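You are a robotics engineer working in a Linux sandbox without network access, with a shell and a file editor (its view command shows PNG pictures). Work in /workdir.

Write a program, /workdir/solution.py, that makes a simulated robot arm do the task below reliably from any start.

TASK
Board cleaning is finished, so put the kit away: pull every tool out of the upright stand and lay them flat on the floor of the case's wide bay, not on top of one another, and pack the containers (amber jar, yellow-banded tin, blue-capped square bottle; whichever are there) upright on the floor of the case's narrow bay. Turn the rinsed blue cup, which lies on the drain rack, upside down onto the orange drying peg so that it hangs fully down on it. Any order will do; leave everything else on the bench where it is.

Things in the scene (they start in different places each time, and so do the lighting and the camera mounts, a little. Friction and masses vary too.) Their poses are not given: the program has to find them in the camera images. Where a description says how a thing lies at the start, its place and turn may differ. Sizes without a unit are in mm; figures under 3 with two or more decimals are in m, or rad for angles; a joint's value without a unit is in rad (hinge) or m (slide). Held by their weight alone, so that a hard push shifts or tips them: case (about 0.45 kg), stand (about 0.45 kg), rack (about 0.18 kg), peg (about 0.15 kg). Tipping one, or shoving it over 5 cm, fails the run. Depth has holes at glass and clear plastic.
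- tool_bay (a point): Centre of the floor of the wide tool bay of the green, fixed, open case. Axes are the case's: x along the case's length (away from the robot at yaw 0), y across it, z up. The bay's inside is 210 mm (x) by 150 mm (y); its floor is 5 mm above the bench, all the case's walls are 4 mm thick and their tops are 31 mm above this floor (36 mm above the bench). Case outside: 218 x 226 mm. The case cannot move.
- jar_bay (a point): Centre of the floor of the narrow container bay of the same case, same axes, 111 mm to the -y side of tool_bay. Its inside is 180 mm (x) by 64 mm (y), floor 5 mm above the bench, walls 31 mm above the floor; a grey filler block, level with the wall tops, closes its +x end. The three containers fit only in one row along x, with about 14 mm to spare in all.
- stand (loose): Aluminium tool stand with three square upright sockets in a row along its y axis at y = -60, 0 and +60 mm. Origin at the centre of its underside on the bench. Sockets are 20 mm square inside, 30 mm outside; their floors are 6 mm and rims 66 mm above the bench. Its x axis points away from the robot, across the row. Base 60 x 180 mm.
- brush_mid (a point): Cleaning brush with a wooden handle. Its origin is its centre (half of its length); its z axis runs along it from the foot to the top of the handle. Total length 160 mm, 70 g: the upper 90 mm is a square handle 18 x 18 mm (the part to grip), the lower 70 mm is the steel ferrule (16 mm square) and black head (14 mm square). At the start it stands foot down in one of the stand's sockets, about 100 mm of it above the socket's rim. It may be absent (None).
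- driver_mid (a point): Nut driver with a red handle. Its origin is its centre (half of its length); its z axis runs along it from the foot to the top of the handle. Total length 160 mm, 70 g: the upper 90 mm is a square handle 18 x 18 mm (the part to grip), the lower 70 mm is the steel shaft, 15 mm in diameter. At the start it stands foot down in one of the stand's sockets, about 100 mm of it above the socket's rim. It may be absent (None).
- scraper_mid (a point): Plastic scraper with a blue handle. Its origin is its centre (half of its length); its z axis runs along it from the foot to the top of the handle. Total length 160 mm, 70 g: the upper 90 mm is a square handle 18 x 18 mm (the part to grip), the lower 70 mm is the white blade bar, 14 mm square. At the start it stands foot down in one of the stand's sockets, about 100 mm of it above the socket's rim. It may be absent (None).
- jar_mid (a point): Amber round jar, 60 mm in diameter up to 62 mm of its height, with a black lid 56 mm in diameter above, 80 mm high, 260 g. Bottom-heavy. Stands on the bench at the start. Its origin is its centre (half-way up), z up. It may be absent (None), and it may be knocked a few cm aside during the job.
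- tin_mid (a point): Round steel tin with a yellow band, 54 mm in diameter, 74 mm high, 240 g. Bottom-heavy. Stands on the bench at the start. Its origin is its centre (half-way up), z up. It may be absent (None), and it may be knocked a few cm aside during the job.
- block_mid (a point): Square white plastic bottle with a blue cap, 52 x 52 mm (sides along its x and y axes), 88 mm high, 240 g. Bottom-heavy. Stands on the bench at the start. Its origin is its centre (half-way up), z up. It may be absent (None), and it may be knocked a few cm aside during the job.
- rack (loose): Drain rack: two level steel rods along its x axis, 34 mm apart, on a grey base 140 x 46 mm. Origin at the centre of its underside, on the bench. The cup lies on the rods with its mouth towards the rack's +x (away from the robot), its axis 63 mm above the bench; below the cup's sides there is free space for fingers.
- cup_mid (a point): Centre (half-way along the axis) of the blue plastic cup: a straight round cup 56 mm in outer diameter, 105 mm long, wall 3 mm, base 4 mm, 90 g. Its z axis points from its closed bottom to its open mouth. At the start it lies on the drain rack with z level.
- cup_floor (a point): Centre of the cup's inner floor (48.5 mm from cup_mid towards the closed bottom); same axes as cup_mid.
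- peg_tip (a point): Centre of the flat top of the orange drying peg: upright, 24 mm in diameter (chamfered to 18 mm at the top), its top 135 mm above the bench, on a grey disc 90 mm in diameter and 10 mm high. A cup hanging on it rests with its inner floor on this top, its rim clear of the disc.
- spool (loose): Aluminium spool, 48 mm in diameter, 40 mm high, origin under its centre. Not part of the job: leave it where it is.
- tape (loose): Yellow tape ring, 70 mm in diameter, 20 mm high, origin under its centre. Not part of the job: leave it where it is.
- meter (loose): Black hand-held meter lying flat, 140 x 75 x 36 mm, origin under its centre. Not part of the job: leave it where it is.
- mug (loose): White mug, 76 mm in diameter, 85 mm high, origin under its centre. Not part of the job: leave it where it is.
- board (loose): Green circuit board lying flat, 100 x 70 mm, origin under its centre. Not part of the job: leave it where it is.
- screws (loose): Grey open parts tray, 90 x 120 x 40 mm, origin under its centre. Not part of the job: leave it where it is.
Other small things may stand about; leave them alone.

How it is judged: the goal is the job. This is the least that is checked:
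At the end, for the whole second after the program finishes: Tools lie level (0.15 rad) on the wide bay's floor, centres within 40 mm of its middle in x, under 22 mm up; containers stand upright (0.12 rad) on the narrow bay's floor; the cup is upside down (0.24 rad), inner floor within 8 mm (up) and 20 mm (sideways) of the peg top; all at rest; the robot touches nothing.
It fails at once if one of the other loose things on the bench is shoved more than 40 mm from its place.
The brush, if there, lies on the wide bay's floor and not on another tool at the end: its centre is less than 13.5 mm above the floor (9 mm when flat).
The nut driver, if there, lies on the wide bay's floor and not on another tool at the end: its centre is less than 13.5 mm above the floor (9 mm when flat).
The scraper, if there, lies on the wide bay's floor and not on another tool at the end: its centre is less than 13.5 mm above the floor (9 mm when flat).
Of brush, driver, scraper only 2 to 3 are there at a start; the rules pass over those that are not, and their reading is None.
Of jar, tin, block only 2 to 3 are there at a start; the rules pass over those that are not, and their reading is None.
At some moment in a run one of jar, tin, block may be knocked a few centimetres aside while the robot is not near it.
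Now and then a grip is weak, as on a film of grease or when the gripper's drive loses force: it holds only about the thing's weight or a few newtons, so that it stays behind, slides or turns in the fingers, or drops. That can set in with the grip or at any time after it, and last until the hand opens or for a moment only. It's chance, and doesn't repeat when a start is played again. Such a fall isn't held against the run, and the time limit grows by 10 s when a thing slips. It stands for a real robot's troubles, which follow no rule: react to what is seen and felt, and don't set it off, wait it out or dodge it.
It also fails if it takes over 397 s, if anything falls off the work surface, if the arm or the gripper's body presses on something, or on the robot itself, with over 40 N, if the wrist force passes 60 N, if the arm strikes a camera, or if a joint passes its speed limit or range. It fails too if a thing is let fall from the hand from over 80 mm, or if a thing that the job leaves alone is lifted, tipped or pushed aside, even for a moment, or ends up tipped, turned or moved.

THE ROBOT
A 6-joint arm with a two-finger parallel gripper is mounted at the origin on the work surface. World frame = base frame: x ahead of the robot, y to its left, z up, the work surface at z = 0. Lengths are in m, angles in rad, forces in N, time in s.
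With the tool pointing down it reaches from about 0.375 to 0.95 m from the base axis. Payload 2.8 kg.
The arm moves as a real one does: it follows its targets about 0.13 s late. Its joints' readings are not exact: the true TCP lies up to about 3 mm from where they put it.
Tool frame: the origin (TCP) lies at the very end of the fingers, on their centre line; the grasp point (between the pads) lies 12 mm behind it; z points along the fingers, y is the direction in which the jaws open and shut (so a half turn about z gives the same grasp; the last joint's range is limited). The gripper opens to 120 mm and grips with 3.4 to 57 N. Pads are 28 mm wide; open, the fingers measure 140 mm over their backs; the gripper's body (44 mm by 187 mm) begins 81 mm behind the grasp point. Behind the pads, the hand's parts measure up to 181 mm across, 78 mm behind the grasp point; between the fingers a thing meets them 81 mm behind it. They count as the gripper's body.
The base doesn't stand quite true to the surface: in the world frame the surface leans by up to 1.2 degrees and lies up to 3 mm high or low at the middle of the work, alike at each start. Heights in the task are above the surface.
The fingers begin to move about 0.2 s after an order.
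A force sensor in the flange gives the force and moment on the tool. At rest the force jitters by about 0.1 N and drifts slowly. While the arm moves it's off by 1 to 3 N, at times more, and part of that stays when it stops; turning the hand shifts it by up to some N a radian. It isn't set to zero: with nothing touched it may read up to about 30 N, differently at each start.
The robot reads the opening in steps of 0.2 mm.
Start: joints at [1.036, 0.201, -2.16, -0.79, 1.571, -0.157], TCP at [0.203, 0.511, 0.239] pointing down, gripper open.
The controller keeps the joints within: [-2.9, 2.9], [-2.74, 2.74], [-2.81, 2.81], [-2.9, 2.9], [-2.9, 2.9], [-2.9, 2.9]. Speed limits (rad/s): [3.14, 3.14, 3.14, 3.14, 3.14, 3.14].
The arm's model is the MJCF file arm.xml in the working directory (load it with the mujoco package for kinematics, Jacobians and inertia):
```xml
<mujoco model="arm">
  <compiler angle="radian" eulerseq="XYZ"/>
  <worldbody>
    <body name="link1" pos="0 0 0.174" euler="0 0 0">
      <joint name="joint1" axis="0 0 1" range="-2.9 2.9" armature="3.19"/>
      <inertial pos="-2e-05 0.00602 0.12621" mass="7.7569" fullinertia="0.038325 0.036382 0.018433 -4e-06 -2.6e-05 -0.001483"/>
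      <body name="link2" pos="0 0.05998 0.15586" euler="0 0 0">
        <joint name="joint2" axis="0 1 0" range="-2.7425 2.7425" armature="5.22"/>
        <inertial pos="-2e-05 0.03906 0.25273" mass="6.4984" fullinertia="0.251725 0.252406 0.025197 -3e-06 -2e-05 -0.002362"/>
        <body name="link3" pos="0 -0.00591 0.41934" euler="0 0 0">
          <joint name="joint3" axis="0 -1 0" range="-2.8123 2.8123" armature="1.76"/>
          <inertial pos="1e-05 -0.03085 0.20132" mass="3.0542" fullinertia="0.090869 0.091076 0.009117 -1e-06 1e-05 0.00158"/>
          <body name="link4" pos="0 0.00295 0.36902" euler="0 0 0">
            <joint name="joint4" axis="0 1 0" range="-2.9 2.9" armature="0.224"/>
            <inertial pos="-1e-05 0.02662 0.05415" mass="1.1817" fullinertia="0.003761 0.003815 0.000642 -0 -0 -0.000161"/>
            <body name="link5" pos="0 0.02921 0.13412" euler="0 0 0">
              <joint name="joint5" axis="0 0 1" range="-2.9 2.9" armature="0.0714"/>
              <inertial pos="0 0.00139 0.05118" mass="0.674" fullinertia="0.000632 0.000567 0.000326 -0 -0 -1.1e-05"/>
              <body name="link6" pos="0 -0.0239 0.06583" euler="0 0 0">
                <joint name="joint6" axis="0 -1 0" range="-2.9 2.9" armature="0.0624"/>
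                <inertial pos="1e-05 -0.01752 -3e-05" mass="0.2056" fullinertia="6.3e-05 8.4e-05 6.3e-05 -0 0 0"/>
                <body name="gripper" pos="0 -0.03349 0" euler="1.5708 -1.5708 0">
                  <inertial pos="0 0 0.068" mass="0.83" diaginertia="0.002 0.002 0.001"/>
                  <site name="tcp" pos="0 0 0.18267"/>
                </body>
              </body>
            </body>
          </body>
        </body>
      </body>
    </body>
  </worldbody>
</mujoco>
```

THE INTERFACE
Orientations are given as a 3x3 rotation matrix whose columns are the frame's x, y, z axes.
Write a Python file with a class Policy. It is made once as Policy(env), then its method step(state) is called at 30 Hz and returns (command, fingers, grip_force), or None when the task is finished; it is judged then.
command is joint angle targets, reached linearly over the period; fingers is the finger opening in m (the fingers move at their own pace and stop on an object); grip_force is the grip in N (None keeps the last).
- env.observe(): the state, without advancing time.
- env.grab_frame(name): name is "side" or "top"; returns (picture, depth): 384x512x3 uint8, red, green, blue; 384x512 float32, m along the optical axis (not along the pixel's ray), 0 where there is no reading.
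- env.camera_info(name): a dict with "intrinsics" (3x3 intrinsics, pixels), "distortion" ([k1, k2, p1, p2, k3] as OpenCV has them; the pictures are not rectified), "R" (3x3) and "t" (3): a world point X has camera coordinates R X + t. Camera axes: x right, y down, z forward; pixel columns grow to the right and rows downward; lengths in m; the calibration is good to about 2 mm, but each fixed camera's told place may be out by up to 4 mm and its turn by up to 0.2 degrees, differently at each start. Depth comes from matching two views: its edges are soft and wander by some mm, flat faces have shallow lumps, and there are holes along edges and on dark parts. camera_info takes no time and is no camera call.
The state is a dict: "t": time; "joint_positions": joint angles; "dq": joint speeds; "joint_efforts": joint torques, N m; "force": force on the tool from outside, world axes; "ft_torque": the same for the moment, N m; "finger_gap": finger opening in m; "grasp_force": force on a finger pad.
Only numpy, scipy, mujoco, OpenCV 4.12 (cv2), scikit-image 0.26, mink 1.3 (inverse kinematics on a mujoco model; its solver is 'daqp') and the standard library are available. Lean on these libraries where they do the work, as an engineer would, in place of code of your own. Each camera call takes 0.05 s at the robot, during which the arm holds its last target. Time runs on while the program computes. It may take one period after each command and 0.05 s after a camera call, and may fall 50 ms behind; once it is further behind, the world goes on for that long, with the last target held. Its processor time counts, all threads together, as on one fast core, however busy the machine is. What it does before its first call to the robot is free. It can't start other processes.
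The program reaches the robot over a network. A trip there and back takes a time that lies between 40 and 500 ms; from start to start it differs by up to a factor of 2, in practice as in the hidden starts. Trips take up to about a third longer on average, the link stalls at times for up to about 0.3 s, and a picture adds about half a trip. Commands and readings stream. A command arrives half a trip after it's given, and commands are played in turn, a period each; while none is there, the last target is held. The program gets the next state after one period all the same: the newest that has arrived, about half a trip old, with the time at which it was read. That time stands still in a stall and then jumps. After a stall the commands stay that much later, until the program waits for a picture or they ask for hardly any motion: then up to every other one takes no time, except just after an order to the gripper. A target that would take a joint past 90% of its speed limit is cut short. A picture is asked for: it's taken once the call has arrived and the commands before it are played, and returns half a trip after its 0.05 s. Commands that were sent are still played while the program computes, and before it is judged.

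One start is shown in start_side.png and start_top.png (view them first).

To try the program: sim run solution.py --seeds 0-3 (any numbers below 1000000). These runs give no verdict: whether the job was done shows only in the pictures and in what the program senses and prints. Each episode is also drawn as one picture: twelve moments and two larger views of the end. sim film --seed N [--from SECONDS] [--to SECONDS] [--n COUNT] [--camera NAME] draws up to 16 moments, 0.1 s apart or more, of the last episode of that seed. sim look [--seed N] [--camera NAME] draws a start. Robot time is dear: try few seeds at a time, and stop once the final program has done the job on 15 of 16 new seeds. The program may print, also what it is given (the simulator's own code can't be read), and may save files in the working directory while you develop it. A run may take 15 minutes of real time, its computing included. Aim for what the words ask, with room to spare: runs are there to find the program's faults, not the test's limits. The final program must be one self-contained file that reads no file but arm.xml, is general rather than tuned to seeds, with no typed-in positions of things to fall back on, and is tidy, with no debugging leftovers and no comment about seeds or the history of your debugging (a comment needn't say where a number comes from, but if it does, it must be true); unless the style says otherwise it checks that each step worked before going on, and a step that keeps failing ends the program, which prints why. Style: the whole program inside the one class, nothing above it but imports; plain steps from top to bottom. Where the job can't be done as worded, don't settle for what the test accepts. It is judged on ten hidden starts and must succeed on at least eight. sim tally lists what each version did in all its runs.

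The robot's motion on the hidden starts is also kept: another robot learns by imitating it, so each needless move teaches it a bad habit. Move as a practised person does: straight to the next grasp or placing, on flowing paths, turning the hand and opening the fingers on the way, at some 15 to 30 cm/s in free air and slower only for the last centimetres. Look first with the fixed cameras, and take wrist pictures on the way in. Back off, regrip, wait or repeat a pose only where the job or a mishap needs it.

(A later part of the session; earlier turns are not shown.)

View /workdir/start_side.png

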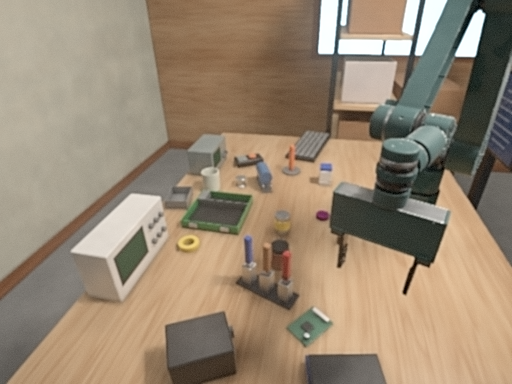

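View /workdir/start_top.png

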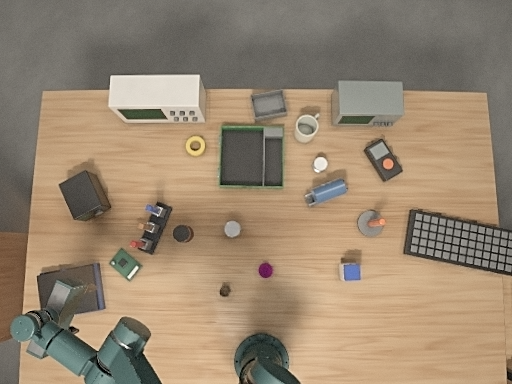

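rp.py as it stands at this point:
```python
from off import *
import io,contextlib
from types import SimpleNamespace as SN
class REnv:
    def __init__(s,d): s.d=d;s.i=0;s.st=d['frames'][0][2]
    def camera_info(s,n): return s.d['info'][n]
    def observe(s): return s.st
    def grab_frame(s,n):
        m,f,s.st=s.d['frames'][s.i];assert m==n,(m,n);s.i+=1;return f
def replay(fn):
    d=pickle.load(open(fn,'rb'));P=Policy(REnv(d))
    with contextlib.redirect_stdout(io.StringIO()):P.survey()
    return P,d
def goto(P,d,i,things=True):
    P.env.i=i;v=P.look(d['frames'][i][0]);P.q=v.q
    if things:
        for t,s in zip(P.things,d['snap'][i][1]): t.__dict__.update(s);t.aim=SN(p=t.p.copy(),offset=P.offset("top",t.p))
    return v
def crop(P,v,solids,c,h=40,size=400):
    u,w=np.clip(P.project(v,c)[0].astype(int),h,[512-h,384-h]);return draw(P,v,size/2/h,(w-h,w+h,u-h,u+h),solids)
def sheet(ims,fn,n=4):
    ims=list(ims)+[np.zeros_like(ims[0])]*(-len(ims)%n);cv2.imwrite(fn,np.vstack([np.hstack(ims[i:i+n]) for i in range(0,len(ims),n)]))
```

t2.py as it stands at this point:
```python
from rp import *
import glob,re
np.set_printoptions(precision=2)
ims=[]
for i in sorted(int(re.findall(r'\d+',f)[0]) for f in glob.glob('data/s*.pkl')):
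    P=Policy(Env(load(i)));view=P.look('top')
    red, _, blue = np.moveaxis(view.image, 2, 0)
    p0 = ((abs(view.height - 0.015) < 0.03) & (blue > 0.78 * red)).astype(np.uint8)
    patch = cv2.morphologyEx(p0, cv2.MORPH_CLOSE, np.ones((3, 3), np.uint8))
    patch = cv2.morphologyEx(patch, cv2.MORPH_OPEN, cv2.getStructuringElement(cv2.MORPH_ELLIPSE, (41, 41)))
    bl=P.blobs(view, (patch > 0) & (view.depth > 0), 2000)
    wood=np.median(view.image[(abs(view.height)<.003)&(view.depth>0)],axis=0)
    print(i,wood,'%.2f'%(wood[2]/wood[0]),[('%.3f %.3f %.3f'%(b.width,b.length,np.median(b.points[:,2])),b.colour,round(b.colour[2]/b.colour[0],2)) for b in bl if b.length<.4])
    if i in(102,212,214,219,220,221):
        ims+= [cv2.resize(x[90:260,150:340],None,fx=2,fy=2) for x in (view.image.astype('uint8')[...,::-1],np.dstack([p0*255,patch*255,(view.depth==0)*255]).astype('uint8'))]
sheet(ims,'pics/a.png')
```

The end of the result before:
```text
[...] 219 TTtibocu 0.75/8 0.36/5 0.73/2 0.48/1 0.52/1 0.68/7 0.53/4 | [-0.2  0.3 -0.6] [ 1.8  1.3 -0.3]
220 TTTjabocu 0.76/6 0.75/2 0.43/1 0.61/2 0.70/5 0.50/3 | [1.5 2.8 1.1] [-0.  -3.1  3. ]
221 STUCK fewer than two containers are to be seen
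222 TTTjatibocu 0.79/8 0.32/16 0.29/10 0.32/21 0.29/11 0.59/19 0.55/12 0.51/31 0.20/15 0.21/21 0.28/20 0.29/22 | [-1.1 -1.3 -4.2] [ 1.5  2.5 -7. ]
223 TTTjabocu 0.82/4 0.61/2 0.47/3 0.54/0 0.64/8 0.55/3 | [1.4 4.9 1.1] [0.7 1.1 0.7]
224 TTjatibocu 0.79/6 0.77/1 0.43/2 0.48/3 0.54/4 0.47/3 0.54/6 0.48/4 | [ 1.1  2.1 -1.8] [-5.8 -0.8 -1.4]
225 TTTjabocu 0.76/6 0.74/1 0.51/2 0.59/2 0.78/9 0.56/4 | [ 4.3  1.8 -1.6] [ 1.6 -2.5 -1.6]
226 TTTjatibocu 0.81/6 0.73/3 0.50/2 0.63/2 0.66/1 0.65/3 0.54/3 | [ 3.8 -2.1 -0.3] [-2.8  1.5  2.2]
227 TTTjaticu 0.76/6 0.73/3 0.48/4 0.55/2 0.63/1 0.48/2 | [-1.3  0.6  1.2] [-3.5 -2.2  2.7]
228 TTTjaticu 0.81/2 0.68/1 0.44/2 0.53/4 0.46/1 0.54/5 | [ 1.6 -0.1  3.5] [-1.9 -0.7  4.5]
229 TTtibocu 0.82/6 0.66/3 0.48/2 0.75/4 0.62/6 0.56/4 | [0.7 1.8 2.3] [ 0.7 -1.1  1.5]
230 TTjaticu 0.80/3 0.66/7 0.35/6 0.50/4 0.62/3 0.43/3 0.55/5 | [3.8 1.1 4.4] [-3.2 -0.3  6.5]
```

View /workdir/pics/v0.png

View /workdir/pics/v1.png

View /workdir/pics/v2.png

```bash
cd /workdir && export OMP_NUM_THREADS=1 && cat > t2.py <<'E'
from rp import *
import glob,re
from scipy import ndimage
np.set_printoptions(precision=2)
R={}
for i in sorted(int(re.findall(r'\d+',f)[0]) for f in glob.glob('data/s*.pkl')):
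    P=Policy(Env(load(i)));view=P.look('top');P.find_case(view)
    for name,half in P.CONTAINERS.items():
        width,height=2*half[0],2*half[2]
        mask=ndimage.binary_opening(abs(view.height-height)<.005,np.ones((3,3)))
        for b in P.blobs(view,mask,60):
            c=b.points.mean(0)
            if b.width>width-.03 and b.length<width+.02 and .25<c[0]<.7 and abs(c[1])<.5:
                m=P.Solid(np.r_[c[:2],height],np.eye(3),(.32*width,.32*width,0),True)
                r=(i,round((np.median(b.points[:,2])-height)*1e3,1),round(float(b.colour[2]/b.colour[0]),2),round(P.level_share(m,view),2),round((b.width-width)*1e3),round((b.length-width)*1e3),b.colour.astype(int).tolist())
                R.setdefault(name,[]).append(r)
for n,L in R.items():
    print(n)
    for r in sorted(L,key=lambda r:r[1]):print('  ',*r)
E
python t2.py
```

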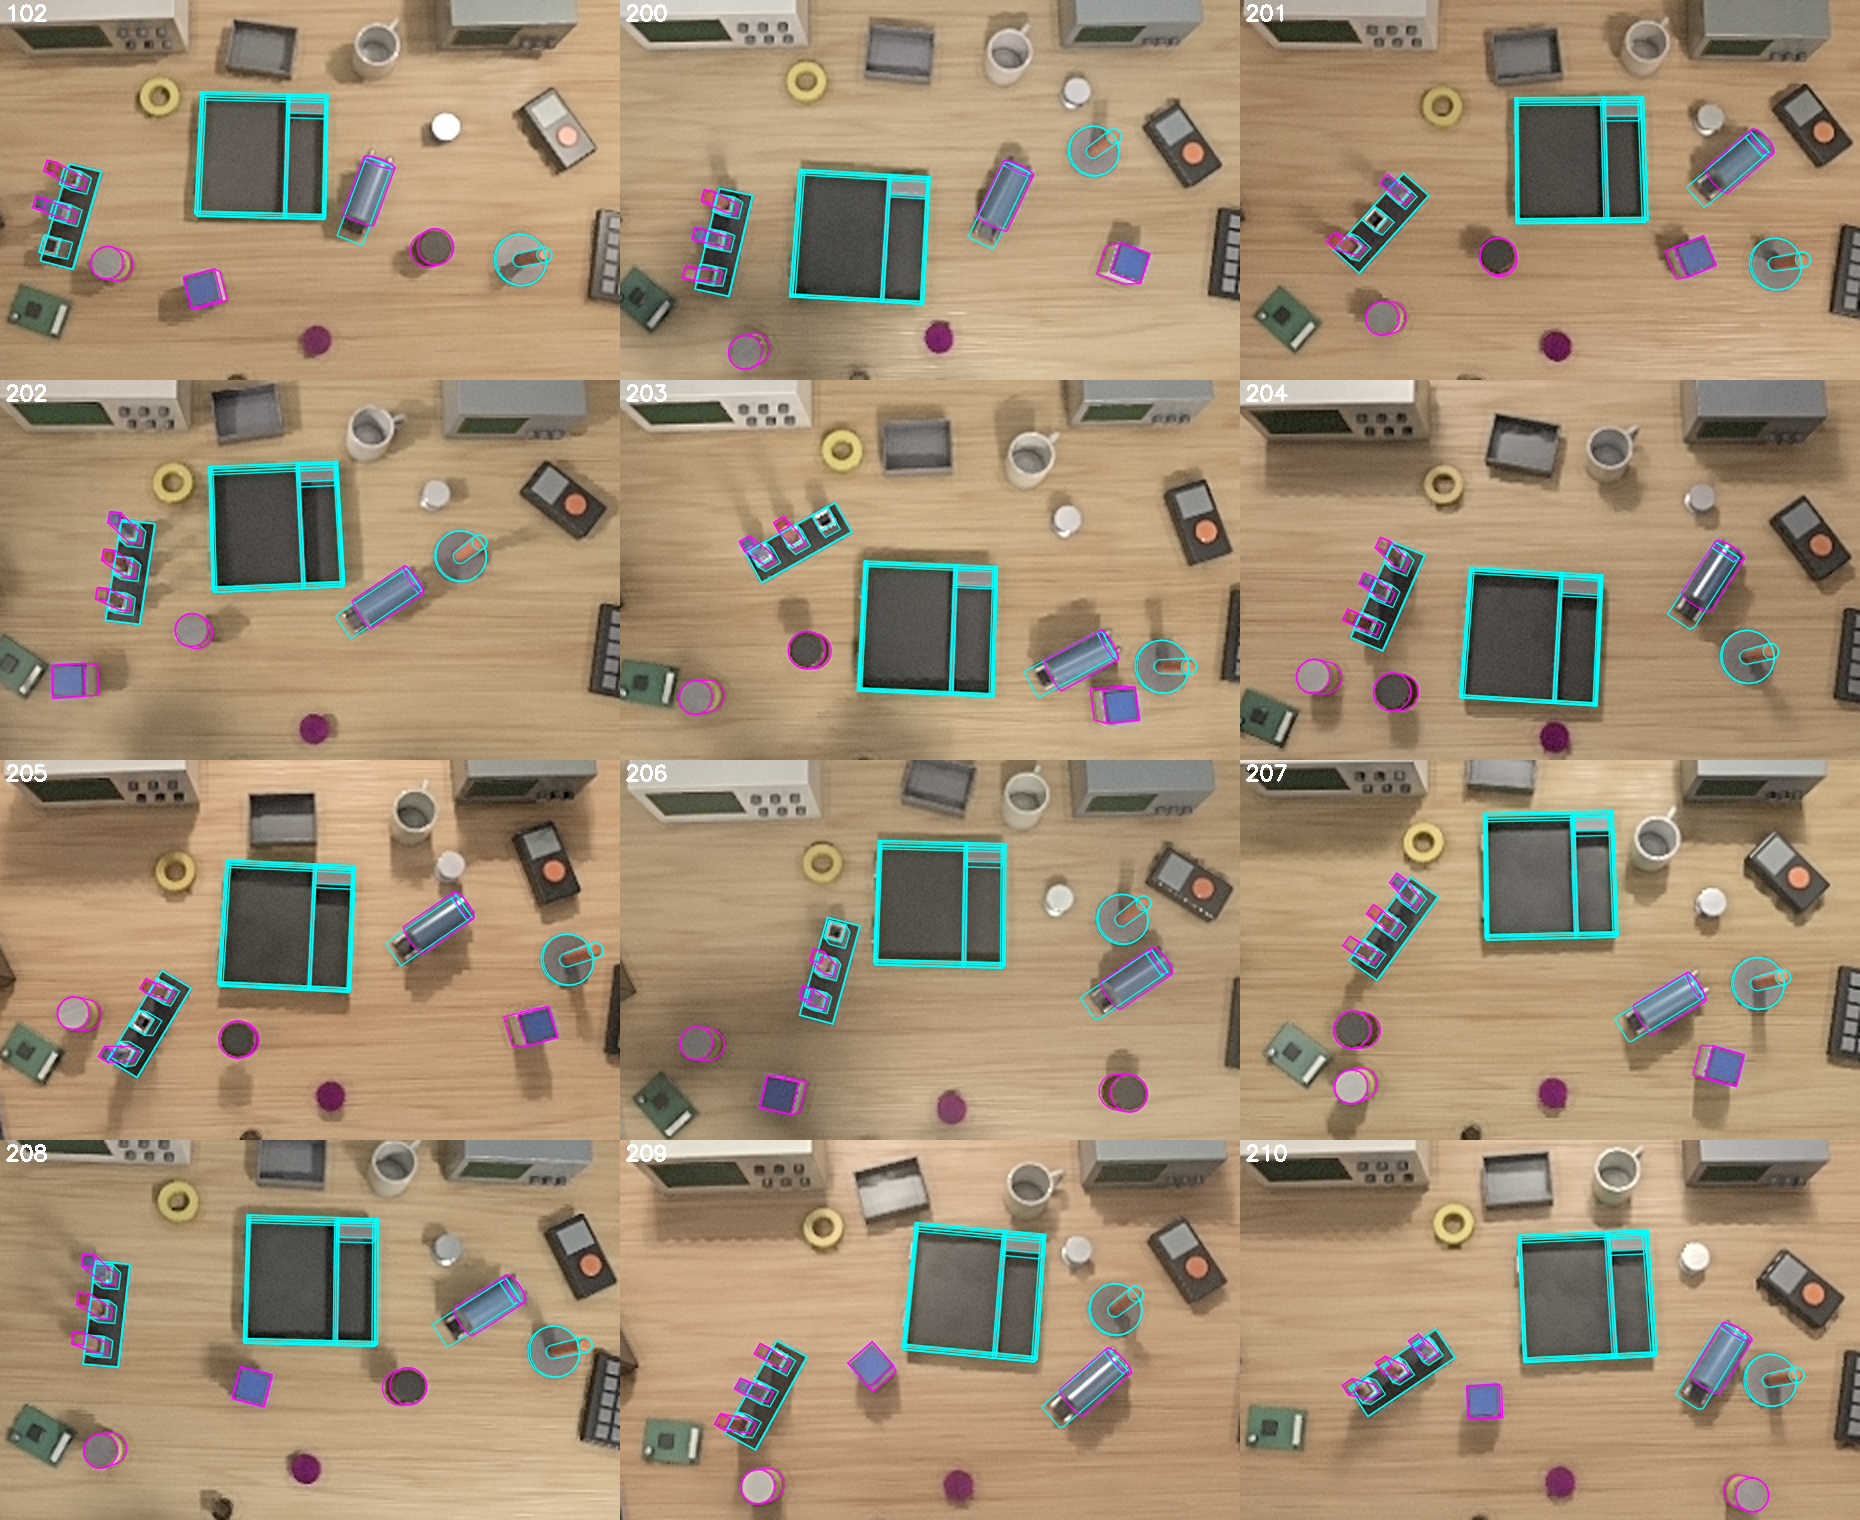

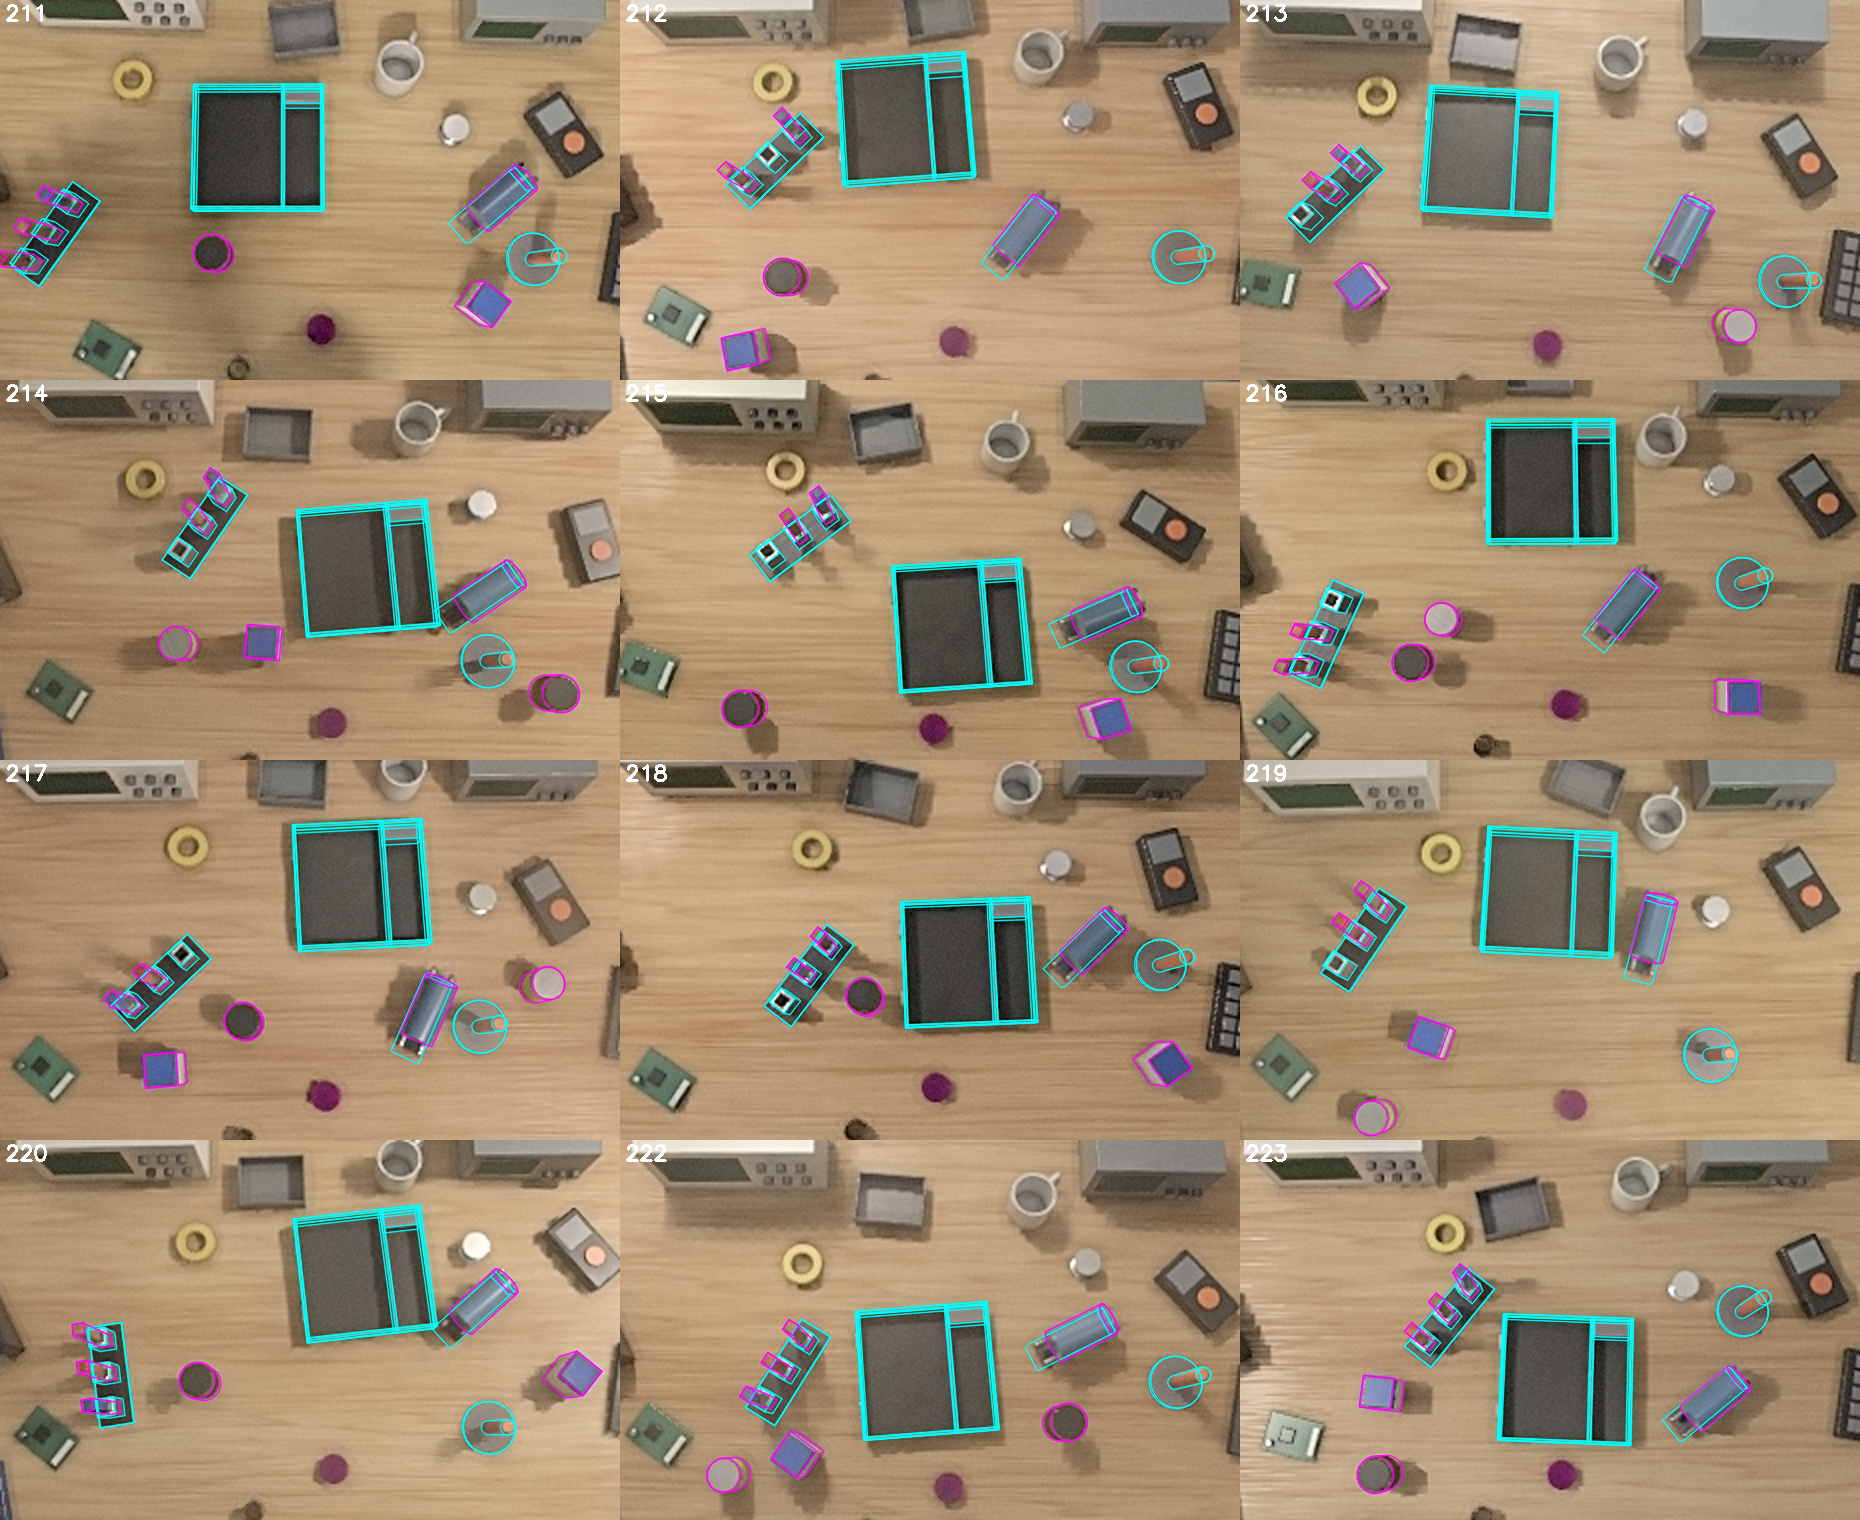

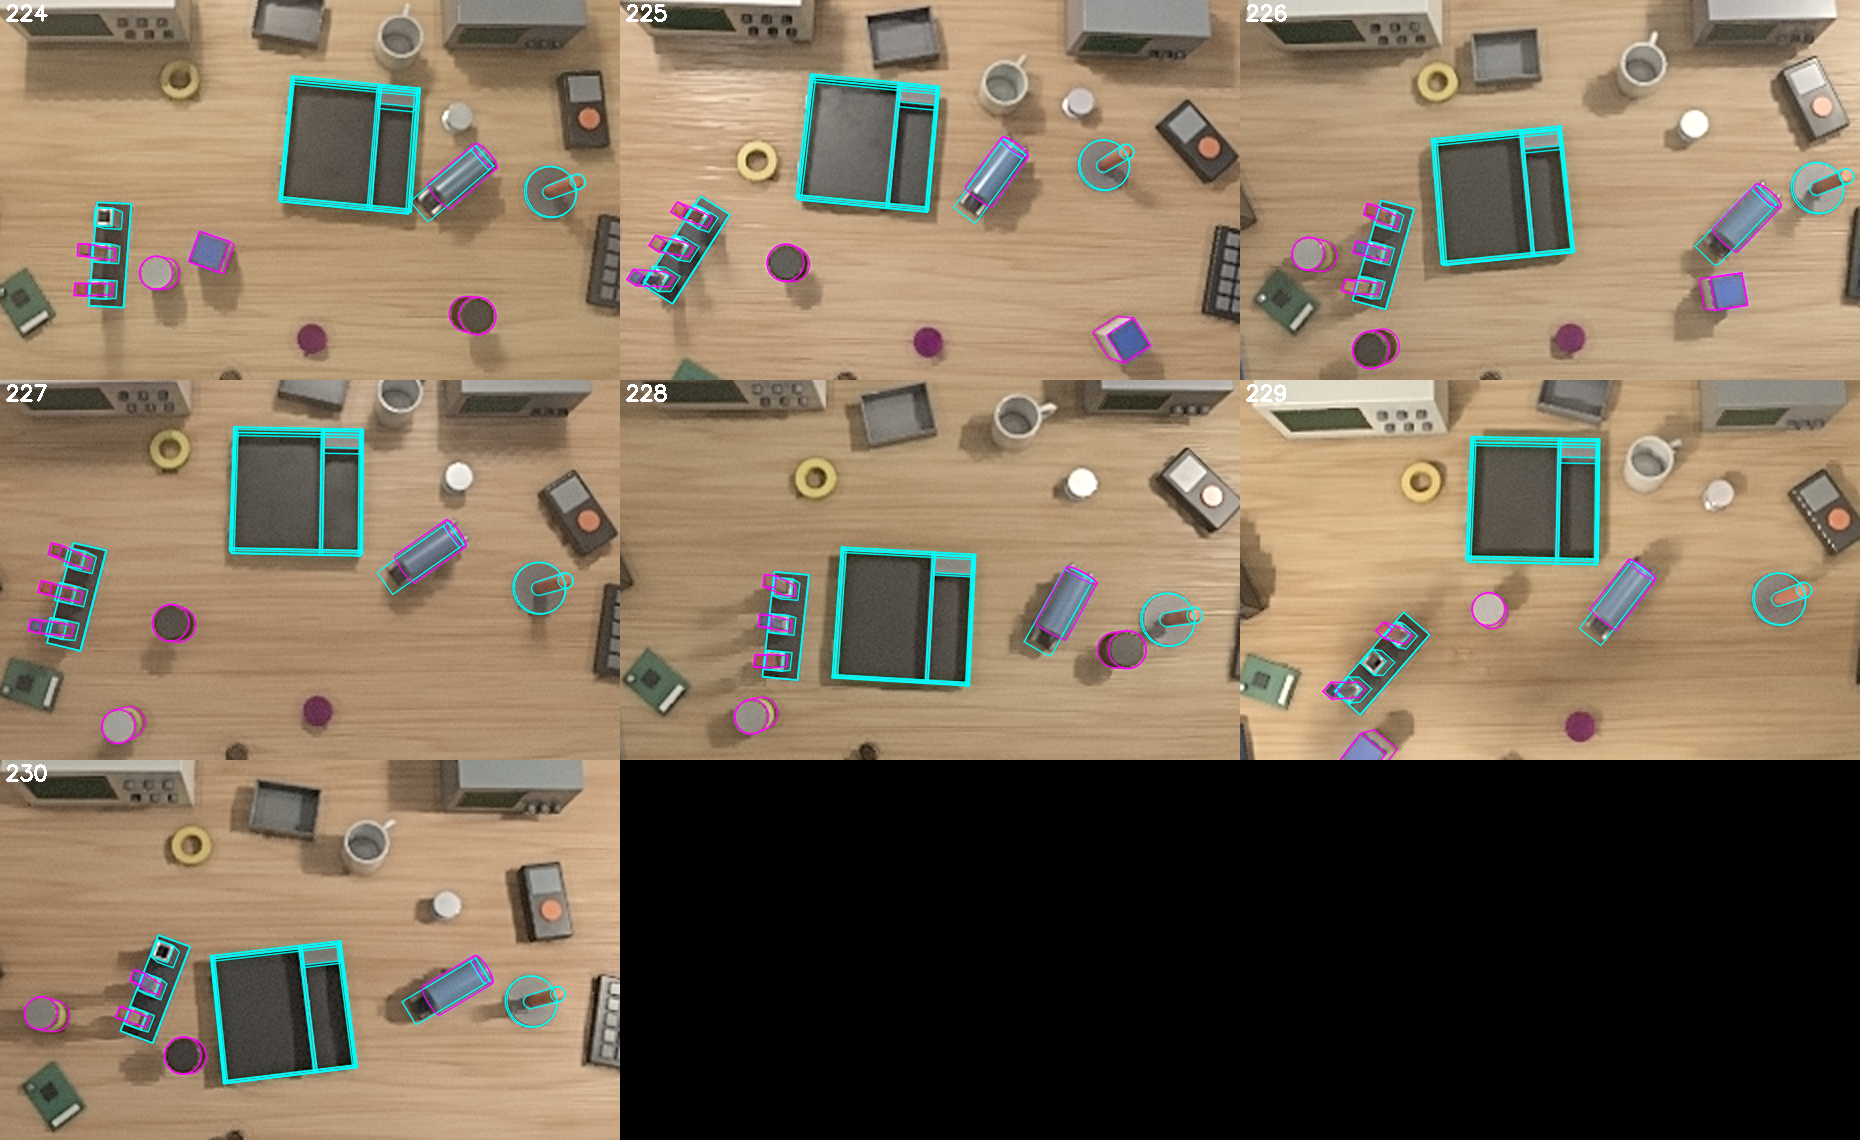

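```text
jar
   223 -2.4 0.89 1.0 -8 -8 [112, 107, 100]
   226 -2.3 0.81 1.0 -10 -7 [80, 73, 64]
   102 -1.9 0.8 1.0 -13 -12 [107, 97, 86]
   207 -1.7 0.88 0.99 -10 -8 [93, 89, 82]
   203 -1.4 0.86 1.0 -10 -8 [84, 79, 72]
   204 -1.4 0.87 1.0 -11 -9 [79, 74, 69]
   218 -1.4 0.83 1.0 -8 -6 [71, 64, 59]
   201 -1.3 0.79 1.0 -10 -4 [72, 64, 57]
   217 -1.1 0.81 1.0 -8 -8 [74, 67, 60]
   1 -1.0 0.84 1.0 -12 -9 [78, 72, 65]
   7 -1.0 0.86 1.0 -11 -9 [78, 72, 67]
   11 -1.0 0.83 1.0 -12 -10 [69, 63, 57]
   211 -0.9 0.82 1.0 -11 -8 [62, 56, 51]
   215 -0.9 0.82 1.0 -10 -5 [80, 74, 66]
   227 -0.9 0.78 1.0 -10 -8 [87, 78, 68]
   2 -0.8 0.86 1.0 -10 -10 [83, 77, 71]
   205 -0.8 0.82 1.0 -14 -11 [74, 68, 61]
   224 -0.8 0.74 1.0 -12 -7 [89, 79, 66]
   206 -0.6 0.8 1.0 -15 -11 [103, 94, 82]
   208 -0.6 0.88 1.0 -11 -7 [78, 73, 69]
   214 -0.6 0.79 1.0 -12 -11 [107, 96, 84]
   225 -0.6 0.9 1.0 -11 -7 [97, 93, 87]
   228 -0.6 0.84 1.0 -12 -7 [113, 104, 95]
   230 -0.5 0.85 1.0 -11 -10 [65, 60, 55]
   216 -0.4 0.84 1.0 -9 -7 [87, 81, 73]
   222 -0.4 0.77 1.0 -11 -9 [90, 79, 69]
   6 -0.3 0.77 1.0 -12 -6 [78, 69, 60]
   220 -0.3 0.75 1.0 -9 -7 [89, 79, 67]
   3 0.1 0.85 1.0 -9 -7 [72, 67, 61]
   8 0.1 0.83 1.0 -10 -9 [65, 60, 54]
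   212 0.2 0.81 1.0 -8 -7 [112, 102, 91]
   221 0.2 0.79 1.0 -8 -7 [112, 102, 88]
   0 1.0 0.87 1.0 -12 -11 [102, 96, 89]
bottle
   7 -1.8 1.83 1.0 -11 -4 [99, 118, 181]
   220 -1.7 1.46 1.0 -3 -2 [118, 128, 173]
   6 -1.6 1.49 1.0 -9 -8 [101, 107, 150]
   216 -1.5 1.93 1.0 -7 -5 [74, 93, 143]
   3 -1.4 1.78 1.0 -5 -4 [87, 104, 155]
   5 -1.4 1.68 1.0 0 0 [103, 119, 173]
   225 -1.4 1.96 1.0 -6 -4 [79, 97, 155]
   201 -1.3 1.58 1.0 -6 1 [98, 110, 155]
   208 -1.3 1.93 1.0 -7 -4 [86, 107, 166]
   212 -1.3 1.6 1.0 -11 -6 [109, 120, 174]
   8 -1.2 1.6 1.0 -1 6 [92, 104, 147]
   223 -1.2 1.38 1.0 -9 -4 [135, 145, 186]
   9 -1.0 1.65 1.0 -11 -5 [104, 118, 172]
   207 -1.0 1.78 1.0 -5 -5 [95, 112, 169]
   211 -1.0 1.92 1.0 -6 -3 [92, 113, 177]
   102 -0.9 1.59 1.0 -7 -3 [96, 106, 153]
   214 -0.9 1.56 1.0 -10 -7 [89, 96, 139]
   215 -0.9 1.85 1.0 -5 -2 [81, 100, 150]
   217 -0.8 1.94 1.0 -10 -8 [79, 97, 153]
   0 -0.7 1.68 1.0 -7 -7 [113, 131, 190]
   224 -0.7 1.49 1.0 -8 -2 [106, 115, 158]
   4 -0.6 1.76 1.0 -3 -3 [67, 80, 118]
   202 -0.6 1.55 1.0 -7 -3 [107, 120, 166]
   210 -0.6 1.75 1.0 -10 -7 [101, 119, 177]
   226 -0.6 1.7 1.0 -4 -3 [108, 127, 184]
   11 -0.5 1.94 1.0 -9 -5 [93, 115, 180]
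   10 -0.4 1.57 1.0 -8 -3 [90, 99, 141]
   221 -0.4 1.13 1.0 -7 -3 [143, 144, 161]
   2 -0.3 1.71 1.0 -5 -4 [84, 96, 144]
   213 -0.3 1.59 1.0 -1 -1 [112, 126, 178]
   229 -0.3 1.47 1.0 -7 -4 [131, 144, 193]
   1 -0.2 1.79 1.0 -4 -1 [79, 95, 141]
   209 -0.2 1.59 1.0 -7 -3 [113, 126, 180]
   200 -0.1 1.84 1.0 -5 -1 [95, 114, 175]
   203 -0.0 1.86 1.0 -5 -1 [96, 118, 179]
   205 0.1 1.77 1.0 -7 -4 [76, 90, 134]
   219 0.1 1.72 1.0 -1 1 [100, 116, 172]
   218 0.2 1.97 1.0 -4 -2 [66, 80, 130]
   222 0.3 1.52 1.0 -2 -2 [105, 114, 160]
   206 1.0 1.54 1.0 -5 -2 [71, 76, 109]
tin
   230 -2.4 0.9 0.98 -14 -10 [126, 121, 114]
   200 -2.0 0.92 1.0 -11 -10 [130, 124, 120]
   1 -1.8 0.94 1.0 -14 -11 [139, 138, 130]
   217 -1.7 0.89 1.0 -11 -10 [187, 174, 167]
   5 -1.5 0.95 1.0 -15 -11 [183, 175, 174]
   3 -1.3 0.91 1.0 -10 -9 [176, 166, 160]
   6 -1.3 0.89 1.0 -8 -6 [161, 150, 144]
   102 -1.2 0.89 1.0 -14 -4 [151, 143, 135]
   207 -1.2 0.93 1.0 -12 -12 [187, 183, 174]
   226 -1.1 0.93 1.0 -11 -10 [159, 155, 148]
   203 -0.9 0.94 1.0 -15 -7 [135, 131, 127]
   201 -0.8 0.89 1.0 -12 -8 [131, 124, 116]
   202 -0.8 0.92 1.0 -11 -9 [145, 139, 134]
   209 -0.8 0.9 1.0 -8 -1 [191, 185, 171]
   213 -0.8 0.93 1.0 -11 -9 [180, 172, 168]
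   7 -0.7 0.92 1.0 -8 -6 [172, 167, 159]
   214 -0.6 0.83 1.0 -5 -3 [133, 125, 110]
   224 -0.6 0.91 1.0 -8 -5 [169, 164, 154]
   10 -0.5 0.93 1.0 -11 -7 [143, 137, 133]
   222 -0.5 0.9 1.0 -13 -12 [168, 160, 151]
   204 -0.4 0.92 1.0 -11 -9 [159, 152, 147]
   208 -0.4 0.93 1.0 -8 -7 [123, 117, 114]
   219 -0.4 0.93 1.0 -13 -6 [160, 157, 148]
   9 -0.3 0.93 1.0 -11 -11 [255, 251, 238]
   206 -0.3 0.89 1.0 -11 -6 [114, 109, 102]
   205 -0.2 0.9 1.0 -11 -10 [173, 163, 156]
   229 -0.1 0.91 1.0 -14 -14 [194, 187, 177]
   4 0.0 0.92 1.0 -11 -6 [184, 173, 170]
   228 0.1 0.88 1.0 -9 -2 [148, 142, 130]
   227 0.3 0.94 1.0 -14 -12 [162, 159, 152]
   210 0.4 0.92 1.0 -15 -10 [158, 148, 145]
   216 1.1 0.91 1.0 -11 -5 [184, 174, 168]
   223 2.9 0.89 0.88 -2 -2 [114, 108, 101]
   1 3.2 0.82 0.69 -25 -9 [74, 68, 61]
   226 3.2 0.81 0.87 -10 2 [80, 74, 65]
   207 3.5 0.86 0.74 -11 0 [94, 89, 81]
   201 3.6 0.78 0.67 -29 -6 [71, 64, 55]
   102 3.8 0.81 0.9 -20 -7 [106, 96, 86]
```

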